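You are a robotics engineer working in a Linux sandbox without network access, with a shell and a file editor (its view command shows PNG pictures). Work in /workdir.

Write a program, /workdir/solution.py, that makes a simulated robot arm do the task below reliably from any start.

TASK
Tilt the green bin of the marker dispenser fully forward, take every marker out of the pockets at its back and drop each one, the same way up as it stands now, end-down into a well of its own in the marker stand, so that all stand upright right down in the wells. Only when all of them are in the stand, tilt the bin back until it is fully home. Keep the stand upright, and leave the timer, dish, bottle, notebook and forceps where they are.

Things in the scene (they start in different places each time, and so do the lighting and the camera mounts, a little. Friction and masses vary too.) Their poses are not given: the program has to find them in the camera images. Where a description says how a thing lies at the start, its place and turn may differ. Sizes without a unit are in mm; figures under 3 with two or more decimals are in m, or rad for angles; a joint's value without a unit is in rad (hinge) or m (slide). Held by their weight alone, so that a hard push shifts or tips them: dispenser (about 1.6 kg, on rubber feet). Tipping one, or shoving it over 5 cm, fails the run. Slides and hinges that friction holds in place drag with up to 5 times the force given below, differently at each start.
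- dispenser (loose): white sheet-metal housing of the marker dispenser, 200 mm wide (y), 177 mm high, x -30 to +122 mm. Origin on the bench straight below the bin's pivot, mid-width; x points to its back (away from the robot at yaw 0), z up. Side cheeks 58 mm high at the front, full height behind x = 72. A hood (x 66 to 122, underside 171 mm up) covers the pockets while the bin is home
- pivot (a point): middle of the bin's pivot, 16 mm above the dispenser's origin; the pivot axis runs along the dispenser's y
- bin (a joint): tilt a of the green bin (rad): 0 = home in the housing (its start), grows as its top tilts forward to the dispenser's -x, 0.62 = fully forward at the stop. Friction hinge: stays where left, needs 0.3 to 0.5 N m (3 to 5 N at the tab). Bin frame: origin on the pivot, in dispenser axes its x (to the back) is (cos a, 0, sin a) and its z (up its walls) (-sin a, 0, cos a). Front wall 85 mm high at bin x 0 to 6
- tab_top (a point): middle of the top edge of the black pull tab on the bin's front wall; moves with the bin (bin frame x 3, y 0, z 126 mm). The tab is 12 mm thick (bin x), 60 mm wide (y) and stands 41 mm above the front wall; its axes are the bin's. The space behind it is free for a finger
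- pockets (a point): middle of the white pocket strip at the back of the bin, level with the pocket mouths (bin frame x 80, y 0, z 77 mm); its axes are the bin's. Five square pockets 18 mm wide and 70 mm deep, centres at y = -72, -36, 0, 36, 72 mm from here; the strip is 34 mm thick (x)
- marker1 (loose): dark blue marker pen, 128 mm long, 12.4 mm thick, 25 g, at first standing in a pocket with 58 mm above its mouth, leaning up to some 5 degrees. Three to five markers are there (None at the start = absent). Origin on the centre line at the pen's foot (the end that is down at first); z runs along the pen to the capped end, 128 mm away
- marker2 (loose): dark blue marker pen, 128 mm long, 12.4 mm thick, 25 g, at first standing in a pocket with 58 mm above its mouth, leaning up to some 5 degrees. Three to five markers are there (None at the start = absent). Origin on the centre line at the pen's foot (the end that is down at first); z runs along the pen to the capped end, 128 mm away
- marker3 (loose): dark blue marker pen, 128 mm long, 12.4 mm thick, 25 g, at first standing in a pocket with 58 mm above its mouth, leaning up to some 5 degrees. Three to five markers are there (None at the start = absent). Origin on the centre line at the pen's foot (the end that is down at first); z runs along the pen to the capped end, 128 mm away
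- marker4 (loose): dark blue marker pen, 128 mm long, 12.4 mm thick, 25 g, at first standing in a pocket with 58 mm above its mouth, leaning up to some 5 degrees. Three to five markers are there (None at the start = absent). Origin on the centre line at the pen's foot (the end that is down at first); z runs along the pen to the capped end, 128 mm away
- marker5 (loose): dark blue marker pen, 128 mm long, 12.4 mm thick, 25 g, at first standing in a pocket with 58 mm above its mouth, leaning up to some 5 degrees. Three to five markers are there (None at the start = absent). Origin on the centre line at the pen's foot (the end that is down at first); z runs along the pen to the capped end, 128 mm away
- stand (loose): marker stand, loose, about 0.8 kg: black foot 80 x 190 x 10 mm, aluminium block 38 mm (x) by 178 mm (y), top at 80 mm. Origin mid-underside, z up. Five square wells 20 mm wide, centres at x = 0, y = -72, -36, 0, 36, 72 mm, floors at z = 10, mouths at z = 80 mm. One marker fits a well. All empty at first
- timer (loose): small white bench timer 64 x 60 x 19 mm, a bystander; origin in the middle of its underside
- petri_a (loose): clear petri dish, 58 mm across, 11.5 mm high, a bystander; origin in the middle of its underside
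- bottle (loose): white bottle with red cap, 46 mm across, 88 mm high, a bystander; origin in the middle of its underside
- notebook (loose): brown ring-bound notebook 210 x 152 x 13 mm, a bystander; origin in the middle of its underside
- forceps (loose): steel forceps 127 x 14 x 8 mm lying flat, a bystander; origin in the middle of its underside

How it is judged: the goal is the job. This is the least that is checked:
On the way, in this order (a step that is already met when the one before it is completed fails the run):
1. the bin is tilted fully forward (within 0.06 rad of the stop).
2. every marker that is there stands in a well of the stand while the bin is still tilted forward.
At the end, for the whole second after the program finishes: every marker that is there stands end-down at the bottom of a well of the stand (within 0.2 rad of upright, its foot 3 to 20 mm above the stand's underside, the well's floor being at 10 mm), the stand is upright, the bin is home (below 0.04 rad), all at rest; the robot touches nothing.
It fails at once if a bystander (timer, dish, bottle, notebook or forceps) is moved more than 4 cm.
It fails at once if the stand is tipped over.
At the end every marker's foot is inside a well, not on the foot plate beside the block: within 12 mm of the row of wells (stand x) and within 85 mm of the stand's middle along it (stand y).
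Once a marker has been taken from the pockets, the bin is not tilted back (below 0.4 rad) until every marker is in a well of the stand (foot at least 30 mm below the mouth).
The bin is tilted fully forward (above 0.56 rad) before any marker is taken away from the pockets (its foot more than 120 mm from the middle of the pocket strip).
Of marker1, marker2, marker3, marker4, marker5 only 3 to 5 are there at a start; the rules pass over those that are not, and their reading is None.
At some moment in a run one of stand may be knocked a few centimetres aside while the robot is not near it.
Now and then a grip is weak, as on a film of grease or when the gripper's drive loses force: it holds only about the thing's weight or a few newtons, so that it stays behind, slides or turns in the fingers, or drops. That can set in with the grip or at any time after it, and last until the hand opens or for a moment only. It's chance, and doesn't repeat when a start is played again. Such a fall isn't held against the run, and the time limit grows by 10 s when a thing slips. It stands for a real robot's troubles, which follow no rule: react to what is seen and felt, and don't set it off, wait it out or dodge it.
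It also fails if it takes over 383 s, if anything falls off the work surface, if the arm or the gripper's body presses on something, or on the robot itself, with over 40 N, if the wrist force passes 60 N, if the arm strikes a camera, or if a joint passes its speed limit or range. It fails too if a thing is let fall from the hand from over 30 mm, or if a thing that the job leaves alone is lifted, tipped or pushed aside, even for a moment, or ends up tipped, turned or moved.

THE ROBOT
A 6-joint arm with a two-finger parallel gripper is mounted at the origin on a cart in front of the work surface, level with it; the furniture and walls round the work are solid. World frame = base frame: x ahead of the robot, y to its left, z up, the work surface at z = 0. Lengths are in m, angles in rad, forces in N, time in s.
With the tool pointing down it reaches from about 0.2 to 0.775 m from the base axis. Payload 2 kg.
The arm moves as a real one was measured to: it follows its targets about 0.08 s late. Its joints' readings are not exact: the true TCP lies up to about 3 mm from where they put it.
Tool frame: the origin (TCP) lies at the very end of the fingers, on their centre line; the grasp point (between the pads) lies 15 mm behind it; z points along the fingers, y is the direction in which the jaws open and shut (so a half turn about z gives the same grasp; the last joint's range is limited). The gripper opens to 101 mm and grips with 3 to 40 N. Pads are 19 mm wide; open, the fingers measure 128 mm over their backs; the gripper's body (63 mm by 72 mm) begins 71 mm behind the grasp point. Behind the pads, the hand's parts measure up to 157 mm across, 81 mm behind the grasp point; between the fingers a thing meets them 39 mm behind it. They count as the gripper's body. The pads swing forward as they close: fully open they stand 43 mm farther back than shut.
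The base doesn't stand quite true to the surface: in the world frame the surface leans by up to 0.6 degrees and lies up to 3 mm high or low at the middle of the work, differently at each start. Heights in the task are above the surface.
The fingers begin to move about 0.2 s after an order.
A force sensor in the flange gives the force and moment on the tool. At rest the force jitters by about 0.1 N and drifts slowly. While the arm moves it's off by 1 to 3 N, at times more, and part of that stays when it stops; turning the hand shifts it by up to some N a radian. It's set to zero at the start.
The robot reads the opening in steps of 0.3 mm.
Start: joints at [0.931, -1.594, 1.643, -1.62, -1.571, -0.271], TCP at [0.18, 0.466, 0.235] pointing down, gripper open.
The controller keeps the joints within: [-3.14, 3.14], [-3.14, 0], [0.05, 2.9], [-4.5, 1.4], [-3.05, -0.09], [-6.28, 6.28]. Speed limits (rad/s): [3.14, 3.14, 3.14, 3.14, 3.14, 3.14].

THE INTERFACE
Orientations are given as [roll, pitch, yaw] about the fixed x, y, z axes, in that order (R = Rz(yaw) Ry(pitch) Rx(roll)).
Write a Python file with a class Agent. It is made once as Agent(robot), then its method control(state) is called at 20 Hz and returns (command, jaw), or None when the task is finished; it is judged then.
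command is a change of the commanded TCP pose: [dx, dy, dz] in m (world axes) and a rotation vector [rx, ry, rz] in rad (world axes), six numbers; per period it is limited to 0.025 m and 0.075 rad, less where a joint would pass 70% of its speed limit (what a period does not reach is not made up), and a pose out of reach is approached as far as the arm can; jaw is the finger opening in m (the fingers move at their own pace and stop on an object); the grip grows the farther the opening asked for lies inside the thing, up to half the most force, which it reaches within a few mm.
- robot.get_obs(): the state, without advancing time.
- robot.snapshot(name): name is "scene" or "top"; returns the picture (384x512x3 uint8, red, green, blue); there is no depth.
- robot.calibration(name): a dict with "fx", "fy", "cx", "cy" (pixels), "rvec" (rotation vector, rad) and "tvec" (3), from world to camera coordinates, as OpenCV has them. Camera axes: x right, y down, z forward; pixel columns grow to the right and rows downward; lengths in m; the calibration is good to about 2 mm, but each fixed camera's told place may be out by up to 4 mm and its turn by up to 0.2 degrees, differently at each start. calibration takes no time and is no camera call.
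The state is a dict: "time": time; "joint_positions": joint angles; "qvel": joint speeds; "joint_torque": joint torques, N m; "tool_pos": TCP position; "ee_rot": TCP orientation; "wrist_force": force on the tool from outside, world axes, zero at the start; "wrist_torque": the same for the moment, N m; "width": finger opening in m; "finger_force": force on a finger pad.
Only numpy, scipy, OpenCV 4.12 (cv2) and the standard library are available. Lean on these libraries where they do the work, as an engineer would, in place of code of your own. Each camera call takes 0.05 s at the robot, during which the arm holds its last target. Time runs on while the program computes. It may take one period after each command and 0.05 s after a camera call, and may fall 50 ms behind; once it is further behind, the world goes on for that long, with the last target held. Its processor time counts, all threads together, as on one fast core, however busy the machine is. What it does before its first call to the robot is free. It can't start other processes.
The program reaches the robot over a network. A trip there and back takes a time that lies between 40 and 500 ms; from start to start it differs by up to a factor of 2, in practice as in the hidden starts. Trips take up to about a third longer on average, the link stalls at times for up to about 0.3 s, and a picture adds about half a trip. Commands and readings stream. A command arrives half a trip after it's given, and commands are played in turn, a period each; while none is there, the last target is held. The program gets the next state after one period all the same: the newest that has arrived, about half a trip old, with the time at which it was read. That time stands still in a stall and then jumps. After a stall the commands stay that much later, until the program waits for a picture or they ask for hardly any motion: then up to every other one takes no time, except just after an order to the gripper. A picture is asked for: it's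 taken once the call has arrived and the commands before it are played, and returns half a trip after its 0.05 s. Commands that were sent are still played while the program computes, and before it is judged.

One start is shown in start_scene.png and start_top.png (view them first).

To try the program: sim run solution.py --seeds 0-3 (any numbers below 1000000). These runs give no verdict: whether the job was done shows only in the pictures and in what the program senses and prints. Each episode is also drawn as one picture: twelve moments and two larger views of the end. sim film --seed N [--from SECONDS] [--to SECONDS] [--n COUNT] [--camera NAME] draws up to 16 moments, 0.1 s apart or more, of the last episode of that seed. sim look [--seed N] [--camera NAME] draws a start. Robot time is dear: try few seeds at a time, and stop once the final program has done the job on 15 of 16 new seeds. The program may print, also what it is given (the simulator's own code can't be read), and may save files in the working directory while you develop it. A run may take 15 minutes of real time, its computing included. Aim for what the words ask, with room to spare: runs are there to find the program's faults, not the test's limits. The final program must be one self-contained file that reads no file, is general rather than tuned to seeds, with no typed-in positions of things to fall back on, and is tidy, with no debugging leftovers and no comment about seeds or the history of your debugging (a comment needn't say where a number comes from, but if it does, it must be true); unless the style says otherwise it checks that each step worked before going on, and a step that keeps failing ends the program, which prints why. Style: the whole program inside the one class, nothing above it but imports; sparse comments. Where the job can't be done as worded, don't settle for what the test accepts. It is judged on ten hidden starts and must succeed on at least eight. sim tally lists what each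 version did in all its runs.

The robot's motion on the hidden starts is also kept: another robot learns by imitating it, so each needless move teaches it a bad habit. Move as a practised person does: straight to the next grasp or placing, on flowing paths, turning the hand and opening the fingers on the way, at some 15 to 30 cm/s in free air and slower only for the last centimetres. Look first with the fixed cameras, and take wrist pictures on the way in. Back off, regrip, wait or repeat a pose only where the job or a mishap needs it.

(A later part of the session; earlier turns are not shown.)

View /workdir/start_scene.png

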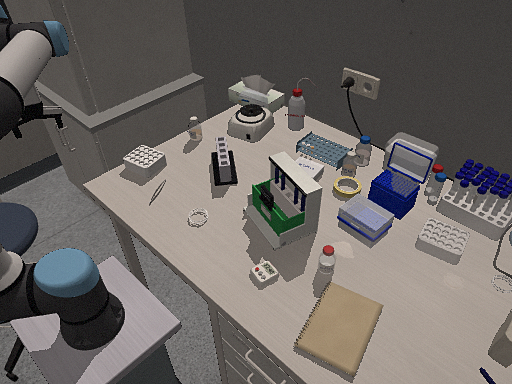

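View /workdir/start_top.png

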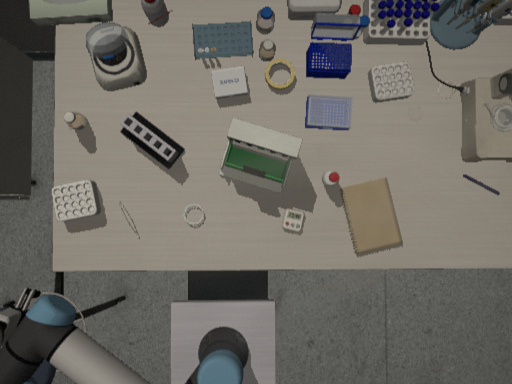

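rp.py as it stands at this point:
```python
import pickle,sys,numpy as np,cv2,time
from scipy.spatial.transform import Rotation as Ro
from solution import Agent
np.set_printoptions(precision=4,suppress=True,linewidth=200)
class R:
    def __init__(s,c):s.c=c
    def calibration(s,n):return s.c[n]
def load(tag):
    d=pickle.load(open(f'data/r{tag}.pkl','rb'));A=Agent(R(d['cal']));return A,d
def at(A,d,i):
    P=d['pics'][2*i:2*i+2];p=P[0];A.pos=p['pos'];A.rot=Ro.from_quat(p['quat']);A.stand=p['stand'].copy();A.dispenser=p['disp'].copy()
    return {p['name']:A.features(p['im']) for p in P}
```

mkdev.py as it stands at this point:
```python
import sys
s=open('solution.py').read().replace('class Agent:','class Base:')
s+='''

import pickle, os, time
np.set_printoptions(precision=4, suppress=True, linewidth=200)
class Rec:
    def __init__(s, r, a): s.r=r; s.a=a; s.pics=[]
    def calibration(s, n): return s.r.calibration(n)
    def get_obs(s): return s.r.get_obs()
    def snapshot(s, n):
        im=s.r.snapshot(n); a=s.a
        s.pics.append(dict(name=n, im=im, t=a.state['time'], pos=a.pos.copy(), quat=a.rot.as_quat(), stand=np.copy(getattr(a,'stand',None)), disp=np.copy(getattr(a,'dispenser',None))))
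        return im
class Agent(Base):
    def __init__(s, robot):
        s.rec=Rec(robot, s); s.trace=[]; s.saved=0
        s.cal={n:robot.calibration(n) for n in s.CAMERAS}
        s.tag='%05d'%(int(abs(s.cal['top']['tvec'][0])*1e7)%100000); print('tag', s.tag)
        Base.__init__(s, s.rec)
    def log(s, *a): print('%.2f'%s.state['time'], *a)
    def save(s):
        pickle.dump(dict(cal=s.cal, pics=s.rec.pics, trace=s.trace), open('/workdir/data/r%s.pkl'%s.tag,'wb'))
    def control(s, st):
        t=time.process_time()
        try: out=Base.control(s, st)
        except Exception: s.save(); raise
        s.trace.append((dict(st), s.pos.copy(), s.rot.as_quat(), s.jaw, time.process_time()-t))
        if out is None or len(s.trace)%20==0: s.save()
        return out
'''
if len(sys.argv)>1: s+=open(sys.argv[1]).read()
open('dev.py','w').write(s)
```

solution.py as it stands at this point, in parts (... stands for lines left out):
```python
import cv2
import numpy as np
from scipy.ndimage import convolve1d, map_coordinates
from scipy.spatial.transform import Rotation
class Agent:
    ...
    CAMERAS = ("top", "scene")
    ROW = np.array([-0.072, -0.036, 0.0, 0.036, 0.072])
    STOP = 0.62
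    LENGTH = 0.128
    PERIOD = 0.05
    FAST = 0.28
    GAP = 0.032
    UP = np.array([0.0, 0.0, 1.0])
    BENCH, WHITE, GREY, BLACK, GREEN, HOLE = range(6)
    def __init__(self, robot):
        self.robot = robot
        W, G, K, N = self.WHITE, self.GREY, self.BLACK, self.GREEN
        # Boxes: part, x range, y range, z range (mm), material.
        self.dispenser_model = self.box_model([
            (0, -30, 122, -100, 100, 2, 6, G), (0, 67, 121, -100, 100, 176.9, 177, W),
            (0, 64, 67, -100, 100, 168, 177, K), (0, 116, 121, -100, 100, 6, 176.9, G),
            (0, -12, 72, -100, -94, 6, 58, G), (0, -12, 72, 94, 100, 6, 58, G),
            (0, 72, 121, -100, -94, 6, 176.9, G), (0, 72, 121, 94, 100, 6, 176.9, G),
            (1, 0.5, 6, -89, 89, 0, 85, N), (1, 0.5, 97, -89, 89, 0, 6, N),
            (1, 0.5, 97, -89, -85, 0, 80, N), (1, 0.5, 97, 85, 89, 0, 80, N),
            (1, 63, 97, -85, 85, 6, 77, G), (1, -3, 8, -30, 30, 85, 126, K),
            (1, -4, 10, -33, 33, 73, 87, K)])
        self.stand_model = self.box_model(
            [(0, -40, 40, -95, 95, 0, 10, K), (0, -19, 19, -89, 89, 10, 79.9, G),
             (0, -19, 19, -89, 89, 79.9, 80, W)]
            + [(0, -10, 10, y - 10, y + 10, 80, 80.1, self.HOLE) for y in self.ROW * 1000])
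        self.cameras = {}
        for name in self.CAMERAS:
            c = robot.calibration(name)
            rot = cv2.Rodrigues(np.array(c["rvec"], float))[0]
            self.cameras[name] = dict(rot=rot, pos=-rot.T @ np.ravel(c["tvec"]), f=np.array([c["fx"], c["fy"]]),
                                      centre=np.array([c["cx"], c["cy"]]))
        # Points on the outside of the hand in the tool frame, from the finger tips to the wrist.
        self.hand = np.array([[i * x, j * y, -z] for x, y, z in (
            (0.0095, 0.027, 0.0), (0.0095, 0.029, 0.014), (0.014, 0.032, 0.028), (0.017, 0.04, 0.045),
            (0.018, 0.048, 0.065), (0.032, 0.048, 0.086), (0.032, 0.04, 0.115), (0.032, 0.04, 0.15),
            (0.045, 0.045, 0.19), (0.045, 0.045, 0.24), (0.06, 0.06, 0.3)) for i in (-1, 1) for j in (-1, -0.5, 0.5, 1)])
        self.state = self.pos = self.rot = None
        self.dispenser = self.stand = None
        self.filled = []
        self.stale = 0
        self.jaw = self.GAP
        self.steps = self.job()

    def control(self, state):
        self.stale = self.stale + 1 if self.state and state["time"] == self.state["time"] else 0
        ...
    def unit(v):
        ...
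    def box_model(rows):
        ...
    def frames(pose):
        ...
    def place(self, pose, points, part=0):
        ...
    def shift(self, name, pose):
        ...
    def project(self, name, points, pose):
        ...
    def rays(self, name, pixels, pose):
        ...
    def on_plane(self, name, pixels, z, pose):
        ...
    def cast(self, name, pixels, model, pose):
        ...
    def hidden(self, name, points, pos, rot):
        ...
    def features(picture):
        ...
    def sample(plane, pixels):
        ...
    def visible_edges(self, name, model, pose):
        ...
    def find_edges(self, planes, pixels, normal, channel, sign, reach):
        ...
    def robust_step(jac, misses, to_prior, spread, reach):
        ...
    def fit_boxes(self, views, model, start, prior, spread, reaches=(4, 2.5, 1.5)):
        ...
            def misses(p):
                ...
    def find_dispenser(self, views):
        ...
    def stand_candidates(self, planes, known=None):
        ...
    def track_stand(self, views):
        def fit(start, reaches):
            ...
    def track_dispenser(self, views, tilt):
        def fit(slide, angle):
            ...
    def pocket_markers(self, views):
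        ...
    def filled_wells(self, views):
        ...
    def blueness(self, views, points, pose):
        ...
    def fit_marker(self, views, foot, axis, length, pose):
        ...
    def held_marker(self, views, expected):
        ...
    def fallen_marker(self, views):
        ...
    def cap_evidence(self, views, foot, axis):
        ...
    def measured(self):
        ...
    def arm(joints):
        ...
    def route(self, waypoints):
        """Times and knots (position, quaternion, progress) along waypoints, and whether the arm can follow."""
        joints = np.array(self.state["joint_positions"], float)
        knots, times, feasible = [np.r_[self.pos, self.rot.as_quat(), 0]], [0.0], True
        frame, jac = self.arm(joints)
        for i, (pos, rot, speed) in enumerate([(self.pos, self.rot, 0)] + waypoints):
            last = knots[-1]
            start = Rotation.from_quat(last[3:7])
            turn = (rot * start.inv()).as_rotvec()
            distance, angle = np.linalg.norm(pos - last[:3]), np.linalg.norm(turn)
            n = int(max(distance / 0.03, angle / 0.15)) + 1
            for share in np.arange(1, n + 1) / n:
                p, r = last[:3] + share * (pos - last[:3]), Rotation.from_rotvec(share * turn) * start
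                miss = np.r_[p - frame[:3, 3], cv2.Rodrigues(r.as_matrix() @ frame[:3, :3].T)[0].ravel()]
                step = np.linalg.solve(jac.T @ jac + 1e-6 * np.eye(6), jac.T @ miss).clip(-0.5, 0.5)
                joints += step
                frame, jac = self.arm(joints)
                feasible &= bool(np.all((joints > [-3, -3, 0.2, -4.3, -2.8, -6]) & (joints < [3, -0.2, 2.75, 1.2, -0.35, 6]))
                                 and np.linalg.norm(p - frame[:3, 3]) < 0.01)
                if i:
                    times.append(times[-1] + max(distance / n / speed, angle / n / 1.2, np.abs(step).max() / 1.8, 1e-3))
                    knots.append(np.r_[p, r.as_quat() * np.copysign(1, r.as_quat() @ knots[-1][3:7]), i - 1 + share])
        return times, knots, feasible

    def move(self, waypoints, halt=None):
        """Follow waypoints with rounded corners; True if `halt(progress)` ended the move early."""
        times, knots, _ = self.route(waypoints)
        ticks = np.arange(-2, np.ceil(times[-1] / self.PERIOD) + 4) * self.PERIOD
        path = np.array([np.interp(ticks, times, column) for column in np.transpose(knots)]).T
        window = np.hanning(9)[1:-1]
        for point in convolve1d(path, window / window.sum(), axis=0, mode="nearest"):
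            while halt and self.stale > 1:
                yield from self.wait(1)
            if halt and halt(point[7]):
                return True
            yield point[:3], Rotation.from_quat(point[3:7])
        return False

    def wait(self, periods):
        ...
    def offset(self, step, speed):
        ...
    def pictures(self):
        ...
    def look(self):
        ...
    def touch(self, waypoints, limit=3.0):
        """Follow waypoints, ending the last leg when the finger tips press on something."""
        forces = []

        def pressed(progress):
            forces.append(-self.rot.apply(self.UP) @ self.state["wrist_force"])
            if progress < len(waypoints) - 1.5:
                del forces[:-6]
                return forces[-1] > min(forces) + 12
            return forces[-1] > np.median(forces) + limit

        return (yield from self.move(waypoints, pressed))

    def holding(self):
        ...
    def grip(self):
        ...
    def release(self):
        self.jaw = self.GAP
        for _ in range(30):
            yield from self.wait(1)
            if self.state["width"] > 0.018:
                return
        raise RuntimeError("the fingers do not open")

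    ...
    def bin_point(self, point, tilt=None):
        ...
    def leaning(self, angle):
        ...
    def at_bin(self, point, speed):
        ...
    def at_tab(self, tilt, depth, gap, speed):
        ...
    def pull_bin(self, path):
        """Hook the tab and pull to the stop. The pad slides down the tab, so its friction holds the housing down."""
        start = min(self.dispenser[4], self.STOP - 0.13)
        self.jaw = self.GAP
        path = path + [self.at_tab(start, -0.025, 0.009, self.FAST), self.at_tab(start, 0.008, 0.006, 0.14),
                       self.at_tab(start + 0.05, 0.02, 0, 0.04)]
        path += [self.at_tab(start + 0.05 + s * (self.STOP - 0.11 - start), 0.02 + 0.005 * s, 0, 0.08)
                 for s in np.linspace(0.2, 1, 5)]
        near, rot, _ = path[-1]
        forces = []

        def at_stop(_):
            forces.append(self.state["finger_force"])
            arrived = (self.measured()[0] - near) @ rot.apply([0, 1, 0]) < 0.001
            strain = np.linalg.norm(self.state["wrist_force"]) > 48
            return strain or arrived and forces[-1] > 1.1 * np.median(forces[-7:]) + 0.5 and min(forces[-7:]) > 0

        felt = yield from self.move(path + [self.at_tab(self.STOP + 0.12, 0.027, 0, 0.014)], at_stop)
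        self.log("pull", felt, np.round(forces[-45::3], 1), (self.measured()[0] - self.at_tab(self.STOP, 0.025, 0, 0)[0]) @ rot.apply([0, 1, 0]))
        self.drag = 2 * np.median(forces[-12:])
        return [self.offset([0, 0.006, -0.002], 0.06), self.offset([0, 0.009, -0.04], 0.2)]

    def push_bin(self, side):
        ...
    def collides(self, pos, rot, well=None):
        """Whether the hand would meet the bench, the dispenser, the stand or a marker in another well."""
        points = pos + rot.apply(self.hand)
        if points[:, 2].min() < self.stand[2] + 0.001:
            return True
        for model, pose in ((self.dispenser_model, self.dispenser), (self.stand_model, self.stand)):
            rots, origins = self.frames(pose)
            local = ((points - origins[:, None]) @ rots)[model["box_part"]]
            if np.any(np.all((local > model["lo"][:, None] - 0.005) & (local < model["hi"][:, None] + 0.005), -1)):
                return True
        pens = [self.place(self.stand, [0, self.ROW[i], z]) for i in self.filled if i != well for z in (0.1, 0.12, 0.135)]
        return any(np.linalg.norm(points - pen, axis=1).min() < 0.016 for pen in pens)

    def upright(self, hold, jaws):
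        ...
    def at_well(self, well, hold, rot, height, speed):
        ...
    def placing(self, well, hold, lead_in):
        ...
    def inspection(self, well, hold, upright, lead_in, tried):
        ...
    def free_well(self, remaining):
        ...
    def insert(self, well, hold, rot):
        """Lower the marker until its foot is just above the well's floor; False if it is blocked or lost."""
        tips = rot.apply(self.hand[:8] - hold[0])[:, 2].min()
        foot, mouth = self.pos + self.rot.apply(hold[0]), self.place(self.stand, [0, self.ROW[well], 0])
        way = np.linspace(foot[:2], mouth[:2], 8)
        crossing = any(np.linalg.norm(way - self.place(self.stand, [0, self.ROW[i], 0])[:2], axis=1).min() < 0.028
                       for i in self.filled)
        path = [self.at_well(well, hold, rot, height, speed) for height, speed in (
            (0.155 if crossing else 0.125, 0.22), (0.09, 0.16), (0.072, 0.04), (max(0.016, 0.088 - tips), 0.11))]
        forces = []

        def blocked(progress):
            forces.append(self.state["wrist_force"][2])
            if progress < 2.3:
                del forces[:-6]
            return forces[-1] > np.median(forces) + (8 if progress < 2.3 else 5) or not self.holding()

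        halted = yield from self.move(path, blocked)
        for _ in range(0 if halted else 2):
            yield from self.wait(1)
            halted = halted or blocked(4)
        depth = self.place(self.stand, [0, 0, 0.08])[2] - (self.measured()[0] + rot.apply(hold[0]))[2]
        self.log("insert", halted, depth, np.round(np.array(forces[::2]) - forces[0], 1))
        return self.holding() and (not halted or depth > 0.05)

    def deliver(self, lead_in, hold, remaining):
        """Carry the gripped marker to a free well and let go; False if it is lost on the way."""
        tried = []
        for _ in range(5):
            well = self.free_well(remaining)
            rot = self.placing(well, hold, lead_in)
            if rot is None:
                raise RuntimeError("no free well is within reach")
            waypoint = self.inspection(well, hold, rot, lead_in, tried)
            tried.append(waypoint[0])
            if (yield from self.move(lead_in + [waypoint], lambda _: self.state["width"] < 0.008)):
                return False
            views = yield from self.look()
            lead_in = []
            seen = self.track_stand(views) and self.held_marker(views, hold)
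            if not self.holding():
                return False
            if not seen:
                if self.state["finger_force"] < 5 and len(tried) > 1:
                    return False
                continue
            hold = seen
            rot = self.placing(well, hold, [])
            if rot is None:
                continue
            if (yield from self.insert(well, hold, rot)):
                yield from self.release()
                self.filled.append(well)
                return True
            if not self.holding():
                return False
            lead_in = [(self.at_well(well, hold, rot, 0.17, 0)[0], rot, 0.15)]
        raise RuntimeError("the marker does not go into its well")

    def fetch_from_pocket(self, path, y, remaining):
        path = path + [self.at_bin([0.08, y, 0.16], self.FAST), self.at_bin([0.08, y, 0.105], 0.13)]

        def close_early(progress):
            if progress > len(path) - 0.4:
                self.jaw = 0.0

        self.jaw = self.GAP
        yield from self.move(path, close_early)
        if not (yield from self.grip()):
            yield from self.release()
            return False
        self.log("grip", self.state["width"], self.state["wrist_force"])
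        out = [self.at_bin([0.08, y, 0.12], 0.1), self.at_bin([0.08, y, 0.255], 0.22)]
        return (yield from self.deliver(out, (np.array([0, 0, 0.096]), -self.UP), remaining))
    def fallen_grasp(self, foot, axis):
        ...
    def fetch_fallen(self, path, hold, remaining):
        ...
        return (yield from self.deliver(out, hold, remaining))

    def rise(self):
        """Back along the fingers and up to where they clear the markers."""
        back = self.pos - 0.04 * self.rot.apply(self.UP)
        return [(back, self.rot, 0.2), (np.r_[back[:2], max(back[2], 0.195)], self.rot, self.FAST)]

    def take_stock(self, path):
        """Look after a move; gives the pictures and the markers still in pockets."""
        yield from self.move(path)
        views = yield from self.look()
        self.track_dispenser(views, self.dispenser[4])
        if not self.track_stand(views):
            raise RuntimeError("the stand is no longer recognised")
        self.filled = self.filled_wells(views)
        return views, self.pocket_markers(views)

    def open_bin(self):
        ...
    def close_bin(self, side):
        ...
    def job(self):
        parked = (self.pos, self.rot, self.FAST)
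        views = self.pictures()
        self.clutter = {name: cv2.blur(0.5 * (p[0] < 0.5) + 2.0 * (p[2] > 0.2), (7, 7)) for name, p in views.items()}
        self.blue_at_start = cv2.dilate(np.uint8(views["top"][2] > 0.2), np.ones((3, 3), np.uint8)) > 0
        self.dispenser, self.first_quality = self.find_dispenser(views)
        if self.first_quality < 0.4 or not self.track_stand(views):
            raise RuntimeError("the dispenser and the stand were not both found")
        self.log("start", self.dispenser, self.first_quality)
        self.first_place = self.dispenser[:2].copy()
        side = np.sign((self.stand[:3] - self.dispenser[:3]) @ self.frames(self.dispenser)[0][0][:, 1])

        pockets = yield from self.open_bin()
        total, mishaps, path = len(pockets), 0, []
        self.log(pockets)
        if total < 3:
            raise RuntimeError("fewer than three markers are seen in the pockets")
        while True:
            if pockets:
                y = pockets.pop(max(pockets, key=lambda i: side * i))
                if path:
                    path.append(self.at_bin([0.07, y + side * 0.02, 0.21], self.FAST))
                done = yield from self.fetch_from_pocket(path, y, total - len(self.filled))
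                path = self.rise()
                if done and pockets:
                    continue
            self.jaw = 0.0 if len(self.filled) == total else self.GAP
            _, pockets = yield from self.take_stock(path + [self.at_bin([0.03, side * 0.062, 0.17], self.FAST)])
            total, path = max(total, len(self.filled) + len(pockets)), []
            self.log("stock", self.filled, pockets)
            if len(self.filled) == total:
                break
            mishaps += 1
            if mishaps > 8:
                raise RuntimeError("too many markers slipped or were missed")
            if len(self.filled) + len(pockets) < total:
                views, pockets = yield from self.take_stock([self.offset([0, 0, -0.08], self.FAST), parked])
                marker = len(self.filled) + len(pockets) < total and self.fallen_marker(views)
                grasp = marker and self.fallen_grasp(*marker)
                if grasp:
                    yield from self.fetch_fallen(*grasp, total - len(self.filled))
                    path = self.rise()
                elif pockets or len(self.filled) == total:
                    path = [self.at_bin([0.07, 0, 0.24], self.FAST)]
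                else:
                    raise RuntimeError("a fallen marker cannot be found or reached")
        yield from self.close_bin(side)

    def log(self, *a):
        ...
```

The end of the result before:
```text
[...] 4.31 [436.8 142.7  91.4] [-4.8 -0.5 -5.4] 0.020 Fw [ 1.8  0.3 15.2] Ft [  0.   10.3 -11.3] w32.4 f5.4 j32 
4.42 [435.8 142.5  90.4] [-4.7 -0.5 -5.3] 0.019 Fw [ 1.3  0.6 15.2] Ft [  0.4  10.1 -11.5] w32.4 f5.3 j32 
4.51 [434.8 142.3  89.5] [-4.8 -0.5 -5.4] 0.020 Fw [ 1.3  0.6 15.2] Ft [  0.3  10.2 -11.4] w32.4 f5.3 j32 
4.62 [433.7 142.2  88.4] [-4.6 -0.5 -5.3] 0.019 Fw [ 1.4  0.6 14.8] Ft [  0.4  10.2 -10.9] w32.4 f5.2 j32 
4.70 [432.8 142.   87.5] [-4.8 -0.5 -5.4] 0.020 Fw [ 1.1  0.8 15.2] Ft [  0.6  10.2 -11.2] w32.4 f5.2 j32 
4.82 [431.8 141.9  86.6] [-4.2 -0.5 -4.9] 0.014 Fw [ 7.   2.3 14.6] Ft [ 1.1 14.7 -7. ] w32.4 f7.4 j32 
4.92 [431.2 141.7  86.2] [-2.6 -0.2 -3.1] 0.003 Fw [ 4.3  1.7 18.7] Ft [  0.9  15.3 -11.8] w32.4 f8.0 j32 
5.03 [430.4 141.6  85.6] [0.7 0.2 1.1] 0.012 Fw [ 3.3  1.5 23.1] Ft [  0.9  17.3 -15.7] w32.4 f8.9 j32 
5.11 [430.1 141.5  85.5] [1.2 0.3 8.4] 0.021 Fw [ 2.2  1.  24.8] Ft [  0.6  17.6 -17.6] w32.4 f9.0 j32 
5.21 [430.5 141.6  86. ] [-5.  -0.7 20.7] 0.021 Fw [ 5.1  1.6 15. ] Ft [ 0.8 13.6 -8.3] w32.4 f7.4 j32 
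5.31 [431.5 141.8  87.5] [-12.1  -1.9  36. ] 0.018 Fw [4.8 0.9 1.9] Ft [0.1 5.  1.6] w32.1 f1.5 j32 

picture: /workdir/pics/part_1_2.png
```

```bash
cd /workdir; python3 - <<'E'
from rp import *
A,d=load('72785');V=at(A,d,4);A.state=[s[0] for s in d['trace'] if s[0]['time']>27.8][0];A.filled=[2,3]
A.track_stand(V);hold=A.held_marker(V,(np.array([0,0,.096]),-A.UP));print(hold,A.state['joint_positions'])
for turn in np.arange(8)*np.pi/4:
    rot=A.upright(hold,[np.cos(A.stand[3]+turn),np.sin(A.stand[3]+turn),0]);path=[A.at_well(4,hold,rot,h,.2) for h in (.165,.016)]
    print(turn,(rot*A.rot.inv()).magnitude(),A.collides(*path[1][:2],4),A.route(path)[2],rot.apply([0,1,0]))
E
```

```text
(array([-0.0017, -0.0017,  0.0949]), array([-0.0027, -0.0154, -0.9999])) [-0.5918 -2.3228  2.1962 -1.6392 -1.1183 -0.5799]
0.0 3.1380325505945494 False True [-0.0332  0.9993 -0.0154]
0.7853981633974483 2.3767513775942803 True True [-0.7301  0.6831 -0.0154]
1.5707963267948966 1.6248409735891187 True True [-0.9993 -0.0332 -0.0154]
2.356194490192345 0.9129286389815581 True True [-0.6831 -0.7301 -0.0154]
3.141592653589793 0.4842068748440878 False False [ 0.0332 -0.9993 -0.0154]
3.9269908169872414 0.9190910854997245 True True [ 0.7301 -0.6831 -0.0154]
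4.71238898038469 1.6317649806087793 True True [ 0.9993  0.0332 -0.0154]
5.497787143782138 2.3838367344684674 True True [ 0.6831  0.7301 -0.0154]
```

```bash
cd /workdir; python3 - <<'E'
s=open('solution.py').read()
def rep(a,b):
    global s
    assert a in s,a
    s=s.replace(a,b)
rep("frame[:3, 3]) < 0.01)","frame[:3, 3]) < 0.025)")
rep('''            rot = self.placing(well, hold, [])
            if rot is None:
                continue
''','''            planned, rot = rot, self.placing(well, hold, [])
            if rot is None or (rot * planned.inv()).magnitude() > 0.6:
                continue
''')
rep('''        def close_early(progress):
            if progress > len(path) - 0.4:
                self.jaw = 0.0

        self.jaw = self.GAP
        yield from self.move(path, close_early)
''','''        self.jaw = self.GAP
        yield from self.move(path, shut_from=len(path) - 0.1)
''')
rep("def move(self, waypoints, halt=None):","def move(self, waypoints, halt=None, shut_from=np.inf):")
rep('''                return True
            yield point[:3]''','''                return True
            if point[7] > shut_from:
                self.jaw = 0.0
            yield point[:3]''')
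rep('''            self.jaw = 0.0 if len(self.filled) == total else self.GAP
            _, pockets = yield from self.take_stock(path + [self.at_bin([0.03, side * 0.062, 0.17], self.FAST)])
''','''            self.jaw = self.GAP
            yield from self.move(path + [self.at_bin([0.03, side * 0.062, 0.17], self.FAST)],
                                 shut_from=len(path) + 0.3 if len(self.filled) == total else np.inf)
            _, pockets = yield from self.take_stock()
''')
rep('''                views, pockets = yield from self.take_stock([self.offset([0, 0, -0.08], self.FAST), parked])
''','''                yield from self.move([self.offset([0, 0, -0.08], self.FAST), parked])
                views, pockets = yield from self.take_stock()
''')
rep('''    def take_stock(self, path):
        """Look after a move; gives the pictures and the markers still in pockets."""
        yield from self.move(path)
''','''    def take_stock(self):
        """Look at everything; gives the pictures and the markers still in pockets."""
''')
rep('''        forces = []

        def blocked(progress):''','''        forces, width = [], self.state["width"]
        # A lighter grip lets the marker slide up between the pads if it meets the rim.
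        self.jaw = width - 0.001

        def blocked(progress):''')
rep('''(8 if progress < 2.3 else 5) or not self.holding()''','''(8 if progress < 2.3 else 5) or self.state["finger_force"] < 0.02''')
rep('''        return self.holding() and (not halted or depth > 0.05)
''','''        self.log("ff", self.state["finger_force"], self.state["width"])
        if not halted or depth > 0.05:
            return True
        self.jaw = 0.0
        return False
''')
rep('''            if not self.holding():
                return False
            lead_in = [(self.at_well(well, hold, rot, 0.17, 0)[0], rot, 0.15)]
''','''            lead_in = [(np.r_[self.pos[:2], self.at_well(well, hold, rot, 0.17, 0)[0][2]], self.rot, 0.15)]
''')
rep("is blocked or lost","is blocked or lost")
rep('''                done = yield from self.fetch_from_pocket(path, y, total - len(self.filled))
''','''                done = yield from self.fetch_from_pocket(path, y, total - len(self.filled))
''')
open('solution.py','w').write(s)
E
cat > inj.py <<'E'
_ctl=Agent.control
def control(s,st):
    out=_ctl(s,st)
    if not hasattr(s,'rng'): s.rng=np.random.default_rng(int(s.tag)+SALT); s.tg=None; s.delay=s.rng.uniform(*WIN); s.k=s.rng.integers(0,3); s.done=False
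    if out is None or s.done: return out
    if s.tg is None and len(s.filled)==s.k and st['finger_force']>14 and s.jaw==0: s.tg=st['time']
    if s.tg is not None and st['time']>s.tg+s.delay:
        if st['time']>s.tg+s.delay+0.35: s.done=True; s.log('INJECTED',s.delay)
        return out[0],0.016
    return out
Agent.control=control
SALT=0;WIN=(1.2,2.2)
E
python3 mkdev.py inj.py; time sim run dev.py --seeds 4-7 | grep -v -e well -e ' stand '
```

```text
seed 4: ran (52.43 s, 0.24 s of it while the program computed)
  peaks (forces smoothed over 0.04 s; joint_speed as a share of its limit): {'wrist_N': 58.58, 'joint_speed': 0.55}
  printed:
    tag 60519
    0.00 start [ 0.5718  0.0179  0.001  -0.412   0.     -0.4205  0.3521 -0.472  -0.3787] 0.7472885032537961
    5.30 pull True [0.  0.  0.  0.  0.  6.  9.8 9.3 6.6 6.5 6.4 5.6 5.3 5.3 5.2] 0.001959548571763382
    6.88 disp [ 0.5707  0.0185  0.001  -0.412   0.6298 -0.4258  0.3737 -0.4523 -0.3949] 0.7399598393574297
    6.88 {0: np.float64(-0.07227452372563895), 1: np.float64(-0.03594443501056502), 2: np.float64(-7.421667093679447e-05), 3: np.float64(0.0359781371552923)}
    8.18 grip 0.01136 [-1.109   1.2658 -0.0558]
    10.66 held [-0.0018 -0.0024  0.0699] [ 0.0422 -0.023  -0.9988] 0.8428571428571429 0.08500000000000005 0.4543748
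    12.46 insert True 0.04077961876369056 [ 0.   0.1  0.  -0.1 -0.6 -0.3  0.4  0.9  0.4  0.6 -0.   1.2 44.4]
    12.46 ff 22.68578486284241 0.01136
    14.83 held [-0.0075 -0.0027  0.0832] [ 0.0964  0.0173 -0.9952] 0.8142857142857143 0.09600000000000006 0.54749745
    16.97 insert False 0.059330281663660334 [ 0.   1.2  1.5  0.6 -0.3 -0.8 -0.7  1.   0.6  1.3  0.6  0.6  0.2  1.1  0.5]
    16.97 ff 17.548779845237732 0.01136
    20.13 grip 0.01136 [-1.4606  1.0748  0.872 ]
    22.68 held [-0.0015 -0.0035  0.0962] [ 0.0159  0.007  -0.9998] 0.9142857142857143 0.11000000000000007 0.44375247
    24.73 insert False 0.0632401076408923 [ 0.  -0.   0.6 -0.9  0.9 -0.2  1.1  0.2  1.   1.   0.6  0.5 -0.8 -0.6 -0.1]
    24.73 ff 17.495170533657074 0.01136
    27.89 grip 0.01136 [-1.6074  0.8583  0.5247]
    30.48 held [-0.0024 -0.003   0.0943] [ 0.0399 -0.0049 -0.9992] 0.9571428571428572 0.10800000000000007 0.44129133
    30.53 INJECTED 2.1802683351322583
    30.88 insert True -0.07096788008025734 [0.  0.4 1.1]
    30.88 ff 0.0 0.013632000000000002
    32.47 held [-0.0135 -0.0072  0.0988] [ 0.0524  0.0542 -0.9972] 0.9 0.10900000000000007 0.52342945
    34.72 insert True 0.04847211014360733 [ 0.   1.8  0.4  1.9 -0.2  1.4  0.6  0.5  0.6  1.3  0.2  1.2  1.2 52.4]
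    34.72 ff 26.99595518410206 0.010224
    36.98 disp [ 0.5707  0.0184  0.001  -0.4118  0.6293 -0.4316  0.3906 -0.4356 -0.4054] 0.7642998027613412
    36.98 stock [1, 2, 3] {0: np.float64(-0.07221491776517895)}
    38.71 grip 0.011644000000000002 [-2.3627  1.4249  2.8175]
    41.31 held [-0.0011 -0.0023  0.095 ] [ 0.0002 -0.003  -1.    ] 0.8857142857142857 0.11400000000000007 0.5093852
    43.46 insert False 0.06297619502690742 [ 0.  -1.9 -0.1 -0.4 -1.2 -0.9 -0.4 -0.3 -0.1  0.1 -0.9 -0.5 -1.4 -0.9 -0.6]
    43.46 ff 17.60484516620636 0.01136
    45.67 disp [ 0.5706  0.0185  0.001  -0.4116  0.6276 -0.4376  0.4044 -0.4216 -0.4118] 0.7828232971372162
    45.67 stock [1, 2, 3, 4] {}
    47.27 touch -0.00027880831684304157
    49.67 push -0.011265236596502692 [9.7 9.7 9.4 9.7 9.1 9.3 7.7 7.6 8.  7.9 8.  7.8 8.  8.1 7. ]
    51.08 disp [ 0.5725  0.0183  0.001  -0.4172  0.0069 -0.4379  0.3991 -0.4283 -0.4056] 0.7786343612334802
seed 5: stopped at 47.36 s: the force at the wrist passed 60 N (47.36 s, 0.4 s of it while the program computed)
  peaks (forces smoothed over 0.04 s; joint_speed as a share of its limit): {'wrist_N': 60.94, 'joint_speed': 0.56}
  printed:
    tag 59618
    0.00 start [ 0.5968  0.1346 -0.0016 -0.1109  0.     -0.2677 -0.4496  0.0388 -0.8489] 0.7096045197740113
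    5.32 pull True [0.  0.  0.  0.  0.  4.7 9.7 8.9 7.8 6.9 6.1 5.6 5.4 5.4 5.3] 0.0011914239614532758
    7.01 disp [ 0.5948  0.1354 -0.0016 -0.1138  0.6225 -0.2796 -0.4303  0.0607 -0.86  ] 0.7163561076604554
    7.01 {0: np.float64(-0.07291599093276852), 1: np.float64(-0.03676143650539838), 2: np.float64(-0.0012200167816131405), 3: np.float64(0.03453953974853414), 4: np.float64(0.06997620241608177)}
    8.47 grip 0.01136 [-4.4026  0.2436  1.887 ]
    10.77 disp [ 0.5951  0.1352 -0.0016 -0.1129  0.6258 -0.2877 -0.429   0.0656 -0.8511] 0.6956989247311828
    10.77 stock [] {0: np.float64(-0.07222936221575509), 1: np.float64(-0.03661372944916418), 2: np.float64(-0.0011384783753160973), 3: np.float64(0.03486257437811241), 4: np.float64(0.07005234972613061)}
    12.07 grip 0.01136 [-6.376   0.182   1.9445]
    15.16 held [ 0.0003 -0.0039  0.0964] [-0.012   0.0243 -0.9996] 0.9714285714285714 0.10900000000000007 0.74995506
    17.30 insert False 0.05599633097602413 [ 0.  -0.1  1.   1.6  0.6  0.1 -0.9 -0.5  0.6  0.4  0.9  0.8  0.7  0.7  1. ]
    17.30 ff 17.144802510738373 0.01136
    20.86 grip 0.011644000000000002 [-6.3291 -0.101   3.3761]
    23.96 held [ 0.0003 -0.0029  0.0949] [-0.0027  0.0062 -1.    ] 0.9285714285714286 0.10900000000000007 0.7747436
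    25.27 insert True -0.0031853603714836753 [ 0.   0.4  1.5  0.7  1.1  1.6 -0. ]
    25.27 ff 19.715657830238342 0.01136
    27.47 held [-0.0043 -0.0004  0.0891] [ 0.0563 -0.0125 -0.9983] 0.8428571428571429 0.11100000000000007 0.67752075
    29.62 insert False 0.058943940711788836 [ 0.  -1.1 -0.3 -1.5 -0.6 -1.9 -1.6 -0.5 -1.2 -1.2 -0.3 -0.6 -1.1 -0.2 -1.1]
    29.62 ff 17.51977801322937 0.01136
    33.12 grip 0.011644000000000002 [-6.0021  0.0059  2.8284]
    35.12 INJECTED 1.6042969815683539
    36.18 held [-0.0372  0.0068  0.0108] [ 0.5141 -0.     -0.8577] 0.04285714285714286 0.038000000000000006 0.25132832
    38.82 disp [ 0.595   0.1351 -0.0016 -0.1106  0.6323 -0.2973 -0.4178  0.0798 -0.8535] 0.689989235737352
    38.82 stock [0, 1] {3: np.float64(0.03535461922883739), 4: np.float64(0.07114042435258343)}
    41.89 disp [ 0.5951  0.1351 -0.0016 -0.1108  0.622  -0.3075 -0.4133  0.0892 -0.8467] 0.7165991902834008
    41.89 fallen [ 0.525  -0.0843  0.0065] [ 0.7261  0.6814 -0.0919] 1.0 0.7972578908100008 105
seed 6: stopped at 41.21 s: the force at the wrist passed 60 N (41.21 s, 0.36 s of it while the program computed)
  peaks (forces smoothed over 0.04 s; joint_speed as a share of its limit): {'wrist_N': 62.05, 'joint_speed': 0.54}
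  printed:
    tag 34478
    0.00 start [ 0.5848 -0.0937  0.0018 -0.0603  0.      0.1772  0.2055 -0.6037 -0.7277] 0.6837988826815642
    5.78 pull True [0.  0.  0.  0.  0.  4.3 4.2 3.7 3.1 2.7 2.3 2.2 2.2 2.1 2.1] -0.0025579862214614394
    7.38 disp [ 0.5829 -0.0936  0.0018 -0.0613  0.6346  0.1757  0.223  -0.5911 -0.7453] 0.6783505154639176
    7.38 {0: np.float64(-0.0724115484441517), 2: np.float64(0.00024376727793799823), 4: np.float64(0.07233688515451858)}
    8.74 grip 0.01136 [-1.148   0.9822  2.0932]
    11.20 held [ 0.0013 -0.0018  0.0957] [ 0.0269  0.0184 -0.9995] 0.8285714285714286 0.10700000000000007 0.44429097
    13.40 insert False 0.05968769345767028 [ 0.   0.5  0.8  0.5 -0.9  0.7 -0.  -0.6 -0.1  0.4 -0.1  0.1 -1.  -0.8]
    13.40 ff 18.55677648447454 0.01136
    16.75 grip 0.01136 [-1.0783  0.0782  1.0164]
    19.07 disp [ 0.5831 -0.0937  0.0019 -0.0617  0.6277  0.175   0.2377 -0.581  -0.761 ] 0.7109768378650554
    19.07 stock [2] {0: np.float64(-0.07242291875865453), 2: np.float64(0.00027319297620373196)}
    20.42 grip 0.01136 [-1.7647  0.6488  1.4189]
    23.24 held [-0.0156  0.0003  0.0974] [ 0.1528  0.0024 -0.9883] 0.9714285714285714 0.11500000000000007 0.5236546
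    25.24 insert False 0.06314478401125599 [ 0.   0.3 -0.7 -0.9 -1.3 -1.5 -0.4 -1.  -0.6 -0.5 -0.7 -0.9 -1.1 -1.3 -1.1]
    25.24 ff 12.813549935817719 0.011644000000000002
    28.58 grip 0.01136 [-1.6301  0.352   1.1526]
    30.34 INJECTED 1.390459286046778
    31.34 held [0.0552 0.0052 0.0623] [-0.5048 -0.0048 -0.8632] 0.2571428571428571 0.09400000000000006 0.075820796
    33.08 disp [ 0.5832 -0.0937  0.0019 -0.0623  0.625   0.1749  0.2477 -0.5747 -0.7708] 0.7022132796780685
    33.08 stock [2, 3] {}
    36.25 disp [ 0.5832 -0.0937  0.0019 -0.062   0.6268  0.1739  0.2561 -0.5688 -0.7782] 0.7002997002997003
    36.25 fallen [0.5122 0.0586 0.0062] [-0.8607 -0.5079  0.0357] 1.0 0.6930380186286746 103
seed 7: stopped at 42.94 s: the force at the wrist passed 60 N (42.94 s, 0.56 s of it while the program computed)
  peaks (forces smoothed over 0.04 s; joint_speed as a share of its limit): {'wrist_N': 62.25, 'joint_speed': 0.58}
  printed:
    tag 94062
    0.00 start [ 0.516   0.2128 -0.0014 -0.0188  0.     -0.5877 -1.0328 -0.1322 -1.0051] 0.8013172338090011
    4.64 pull True [0.  0.  0.  0.  0.  0.  8.1 8.1 7.3 6.6 6.  5.5 5.2 5.1 5. ] 0.002135368084882098
    6.34 disp [ 0.5133  0.2134 -0.0014 -0.0212  0.6273 -0.6012 -1.0174 -0.1108 -1.0063] 0.7565656565656566
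    6.34 {0: np.float64(-0.07323117533163291), 2: np.float64(-0.0007186258201704128), 4: np.float64(0.0710211679395966)}
    7.79 grip 0.01136 [-1.5353  0.6905  3.0921]
    10.48 held [0.0037 0.0004 0.0975] [-0.0633 -0.0057 -0.998 ] 0.7 0.11500000000000007 0.4887208
    12.70 insert False 0.05321336305115938 [0.  1.4 1.7 0.5 0.8 2.2 0.1 0.5 0.7 1.2 1.  1.2 1.6 0.  0.7]
    12.70 ff 3.7718313932418823 0.012212
    16.05 grip 0.01136 [-1.5061  0.5552  2.5882]
    17.90 INJECTED 1.4938934596072955
    18.92 held [0.0028 0.006  0.0267] [ 0.1395 -0.     -0.9902] 0.02857142857142857 0.036000000000000004 0.2708824
    21.22 disp [ 0.5133  0.2134 -0.0014 -0.0204  0.6316 -0.6148 -1.004  -0.09   -1.0067] 0.745057232049948
    21.22 stock [2] {4: np.float64(0.07140743750937774)}
    23.85 disp [ 0.5133  0.2133 -0.0014 -0.0203  0.6281 -0.6254 -0.9896 -0.0712 -1.0129] 0.7633663366336634
    23.85 fallen [ 0.3976 -0.1788  0.0851] [ 0.345   0.9376 -0.0443] 0.8714285714285714 0.7565546367929804 108
    26.72 grip 0.01136 [0.2246 0.4586 2.7473]
    29.73 held [0.0015 0.0002 0.0924] [-0.0423  0.0013 -0.9991] 0.9142857142857143 0.11200000000000007 0.46041307
    31.93 insert False 0.05996773749203935 [ 0.  -0.1  0.1  0.4 -1.4 -0.9 -0.5 -0.5 -0.  -0.1 -0.9 -0.  -1.  -1.9]
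    31.93 ff 17.210353016853333 0.01136
    34.79 disp [ 0.5133  0.2133 -0.0014 -0.0203  0.6313 -0.6375 -0.9827 -0.0572 -1.0062] 0.75625
    34.79 stock [2, 3] {}
    37.49 disp [ 0.5133  0.2133 -0.0014 -0.0204  0.6273 -0.6448 -0.975  -0.0469 -1.0081] 0.7584158415841584
    37.49 fallen [ 0.2426 -0.0879  0.0087] [ 0.5343  0.8436 -0.0531] 0.9857142857142858 0.7880858250680607 126
seed 4 drawn, picture: /workdir/pics/film_23_4.png
seed 5 drawn, picture: /workdir/pics/film_23_5.png
seed 6 drawn, picture: /workdir/pics/film_23_6.png
seed 7 drawn, picture: /workdir/pics/film_23_7.png
4 run

real	2m4.719s
user	0m0.039s
sys	0m0.004s
```

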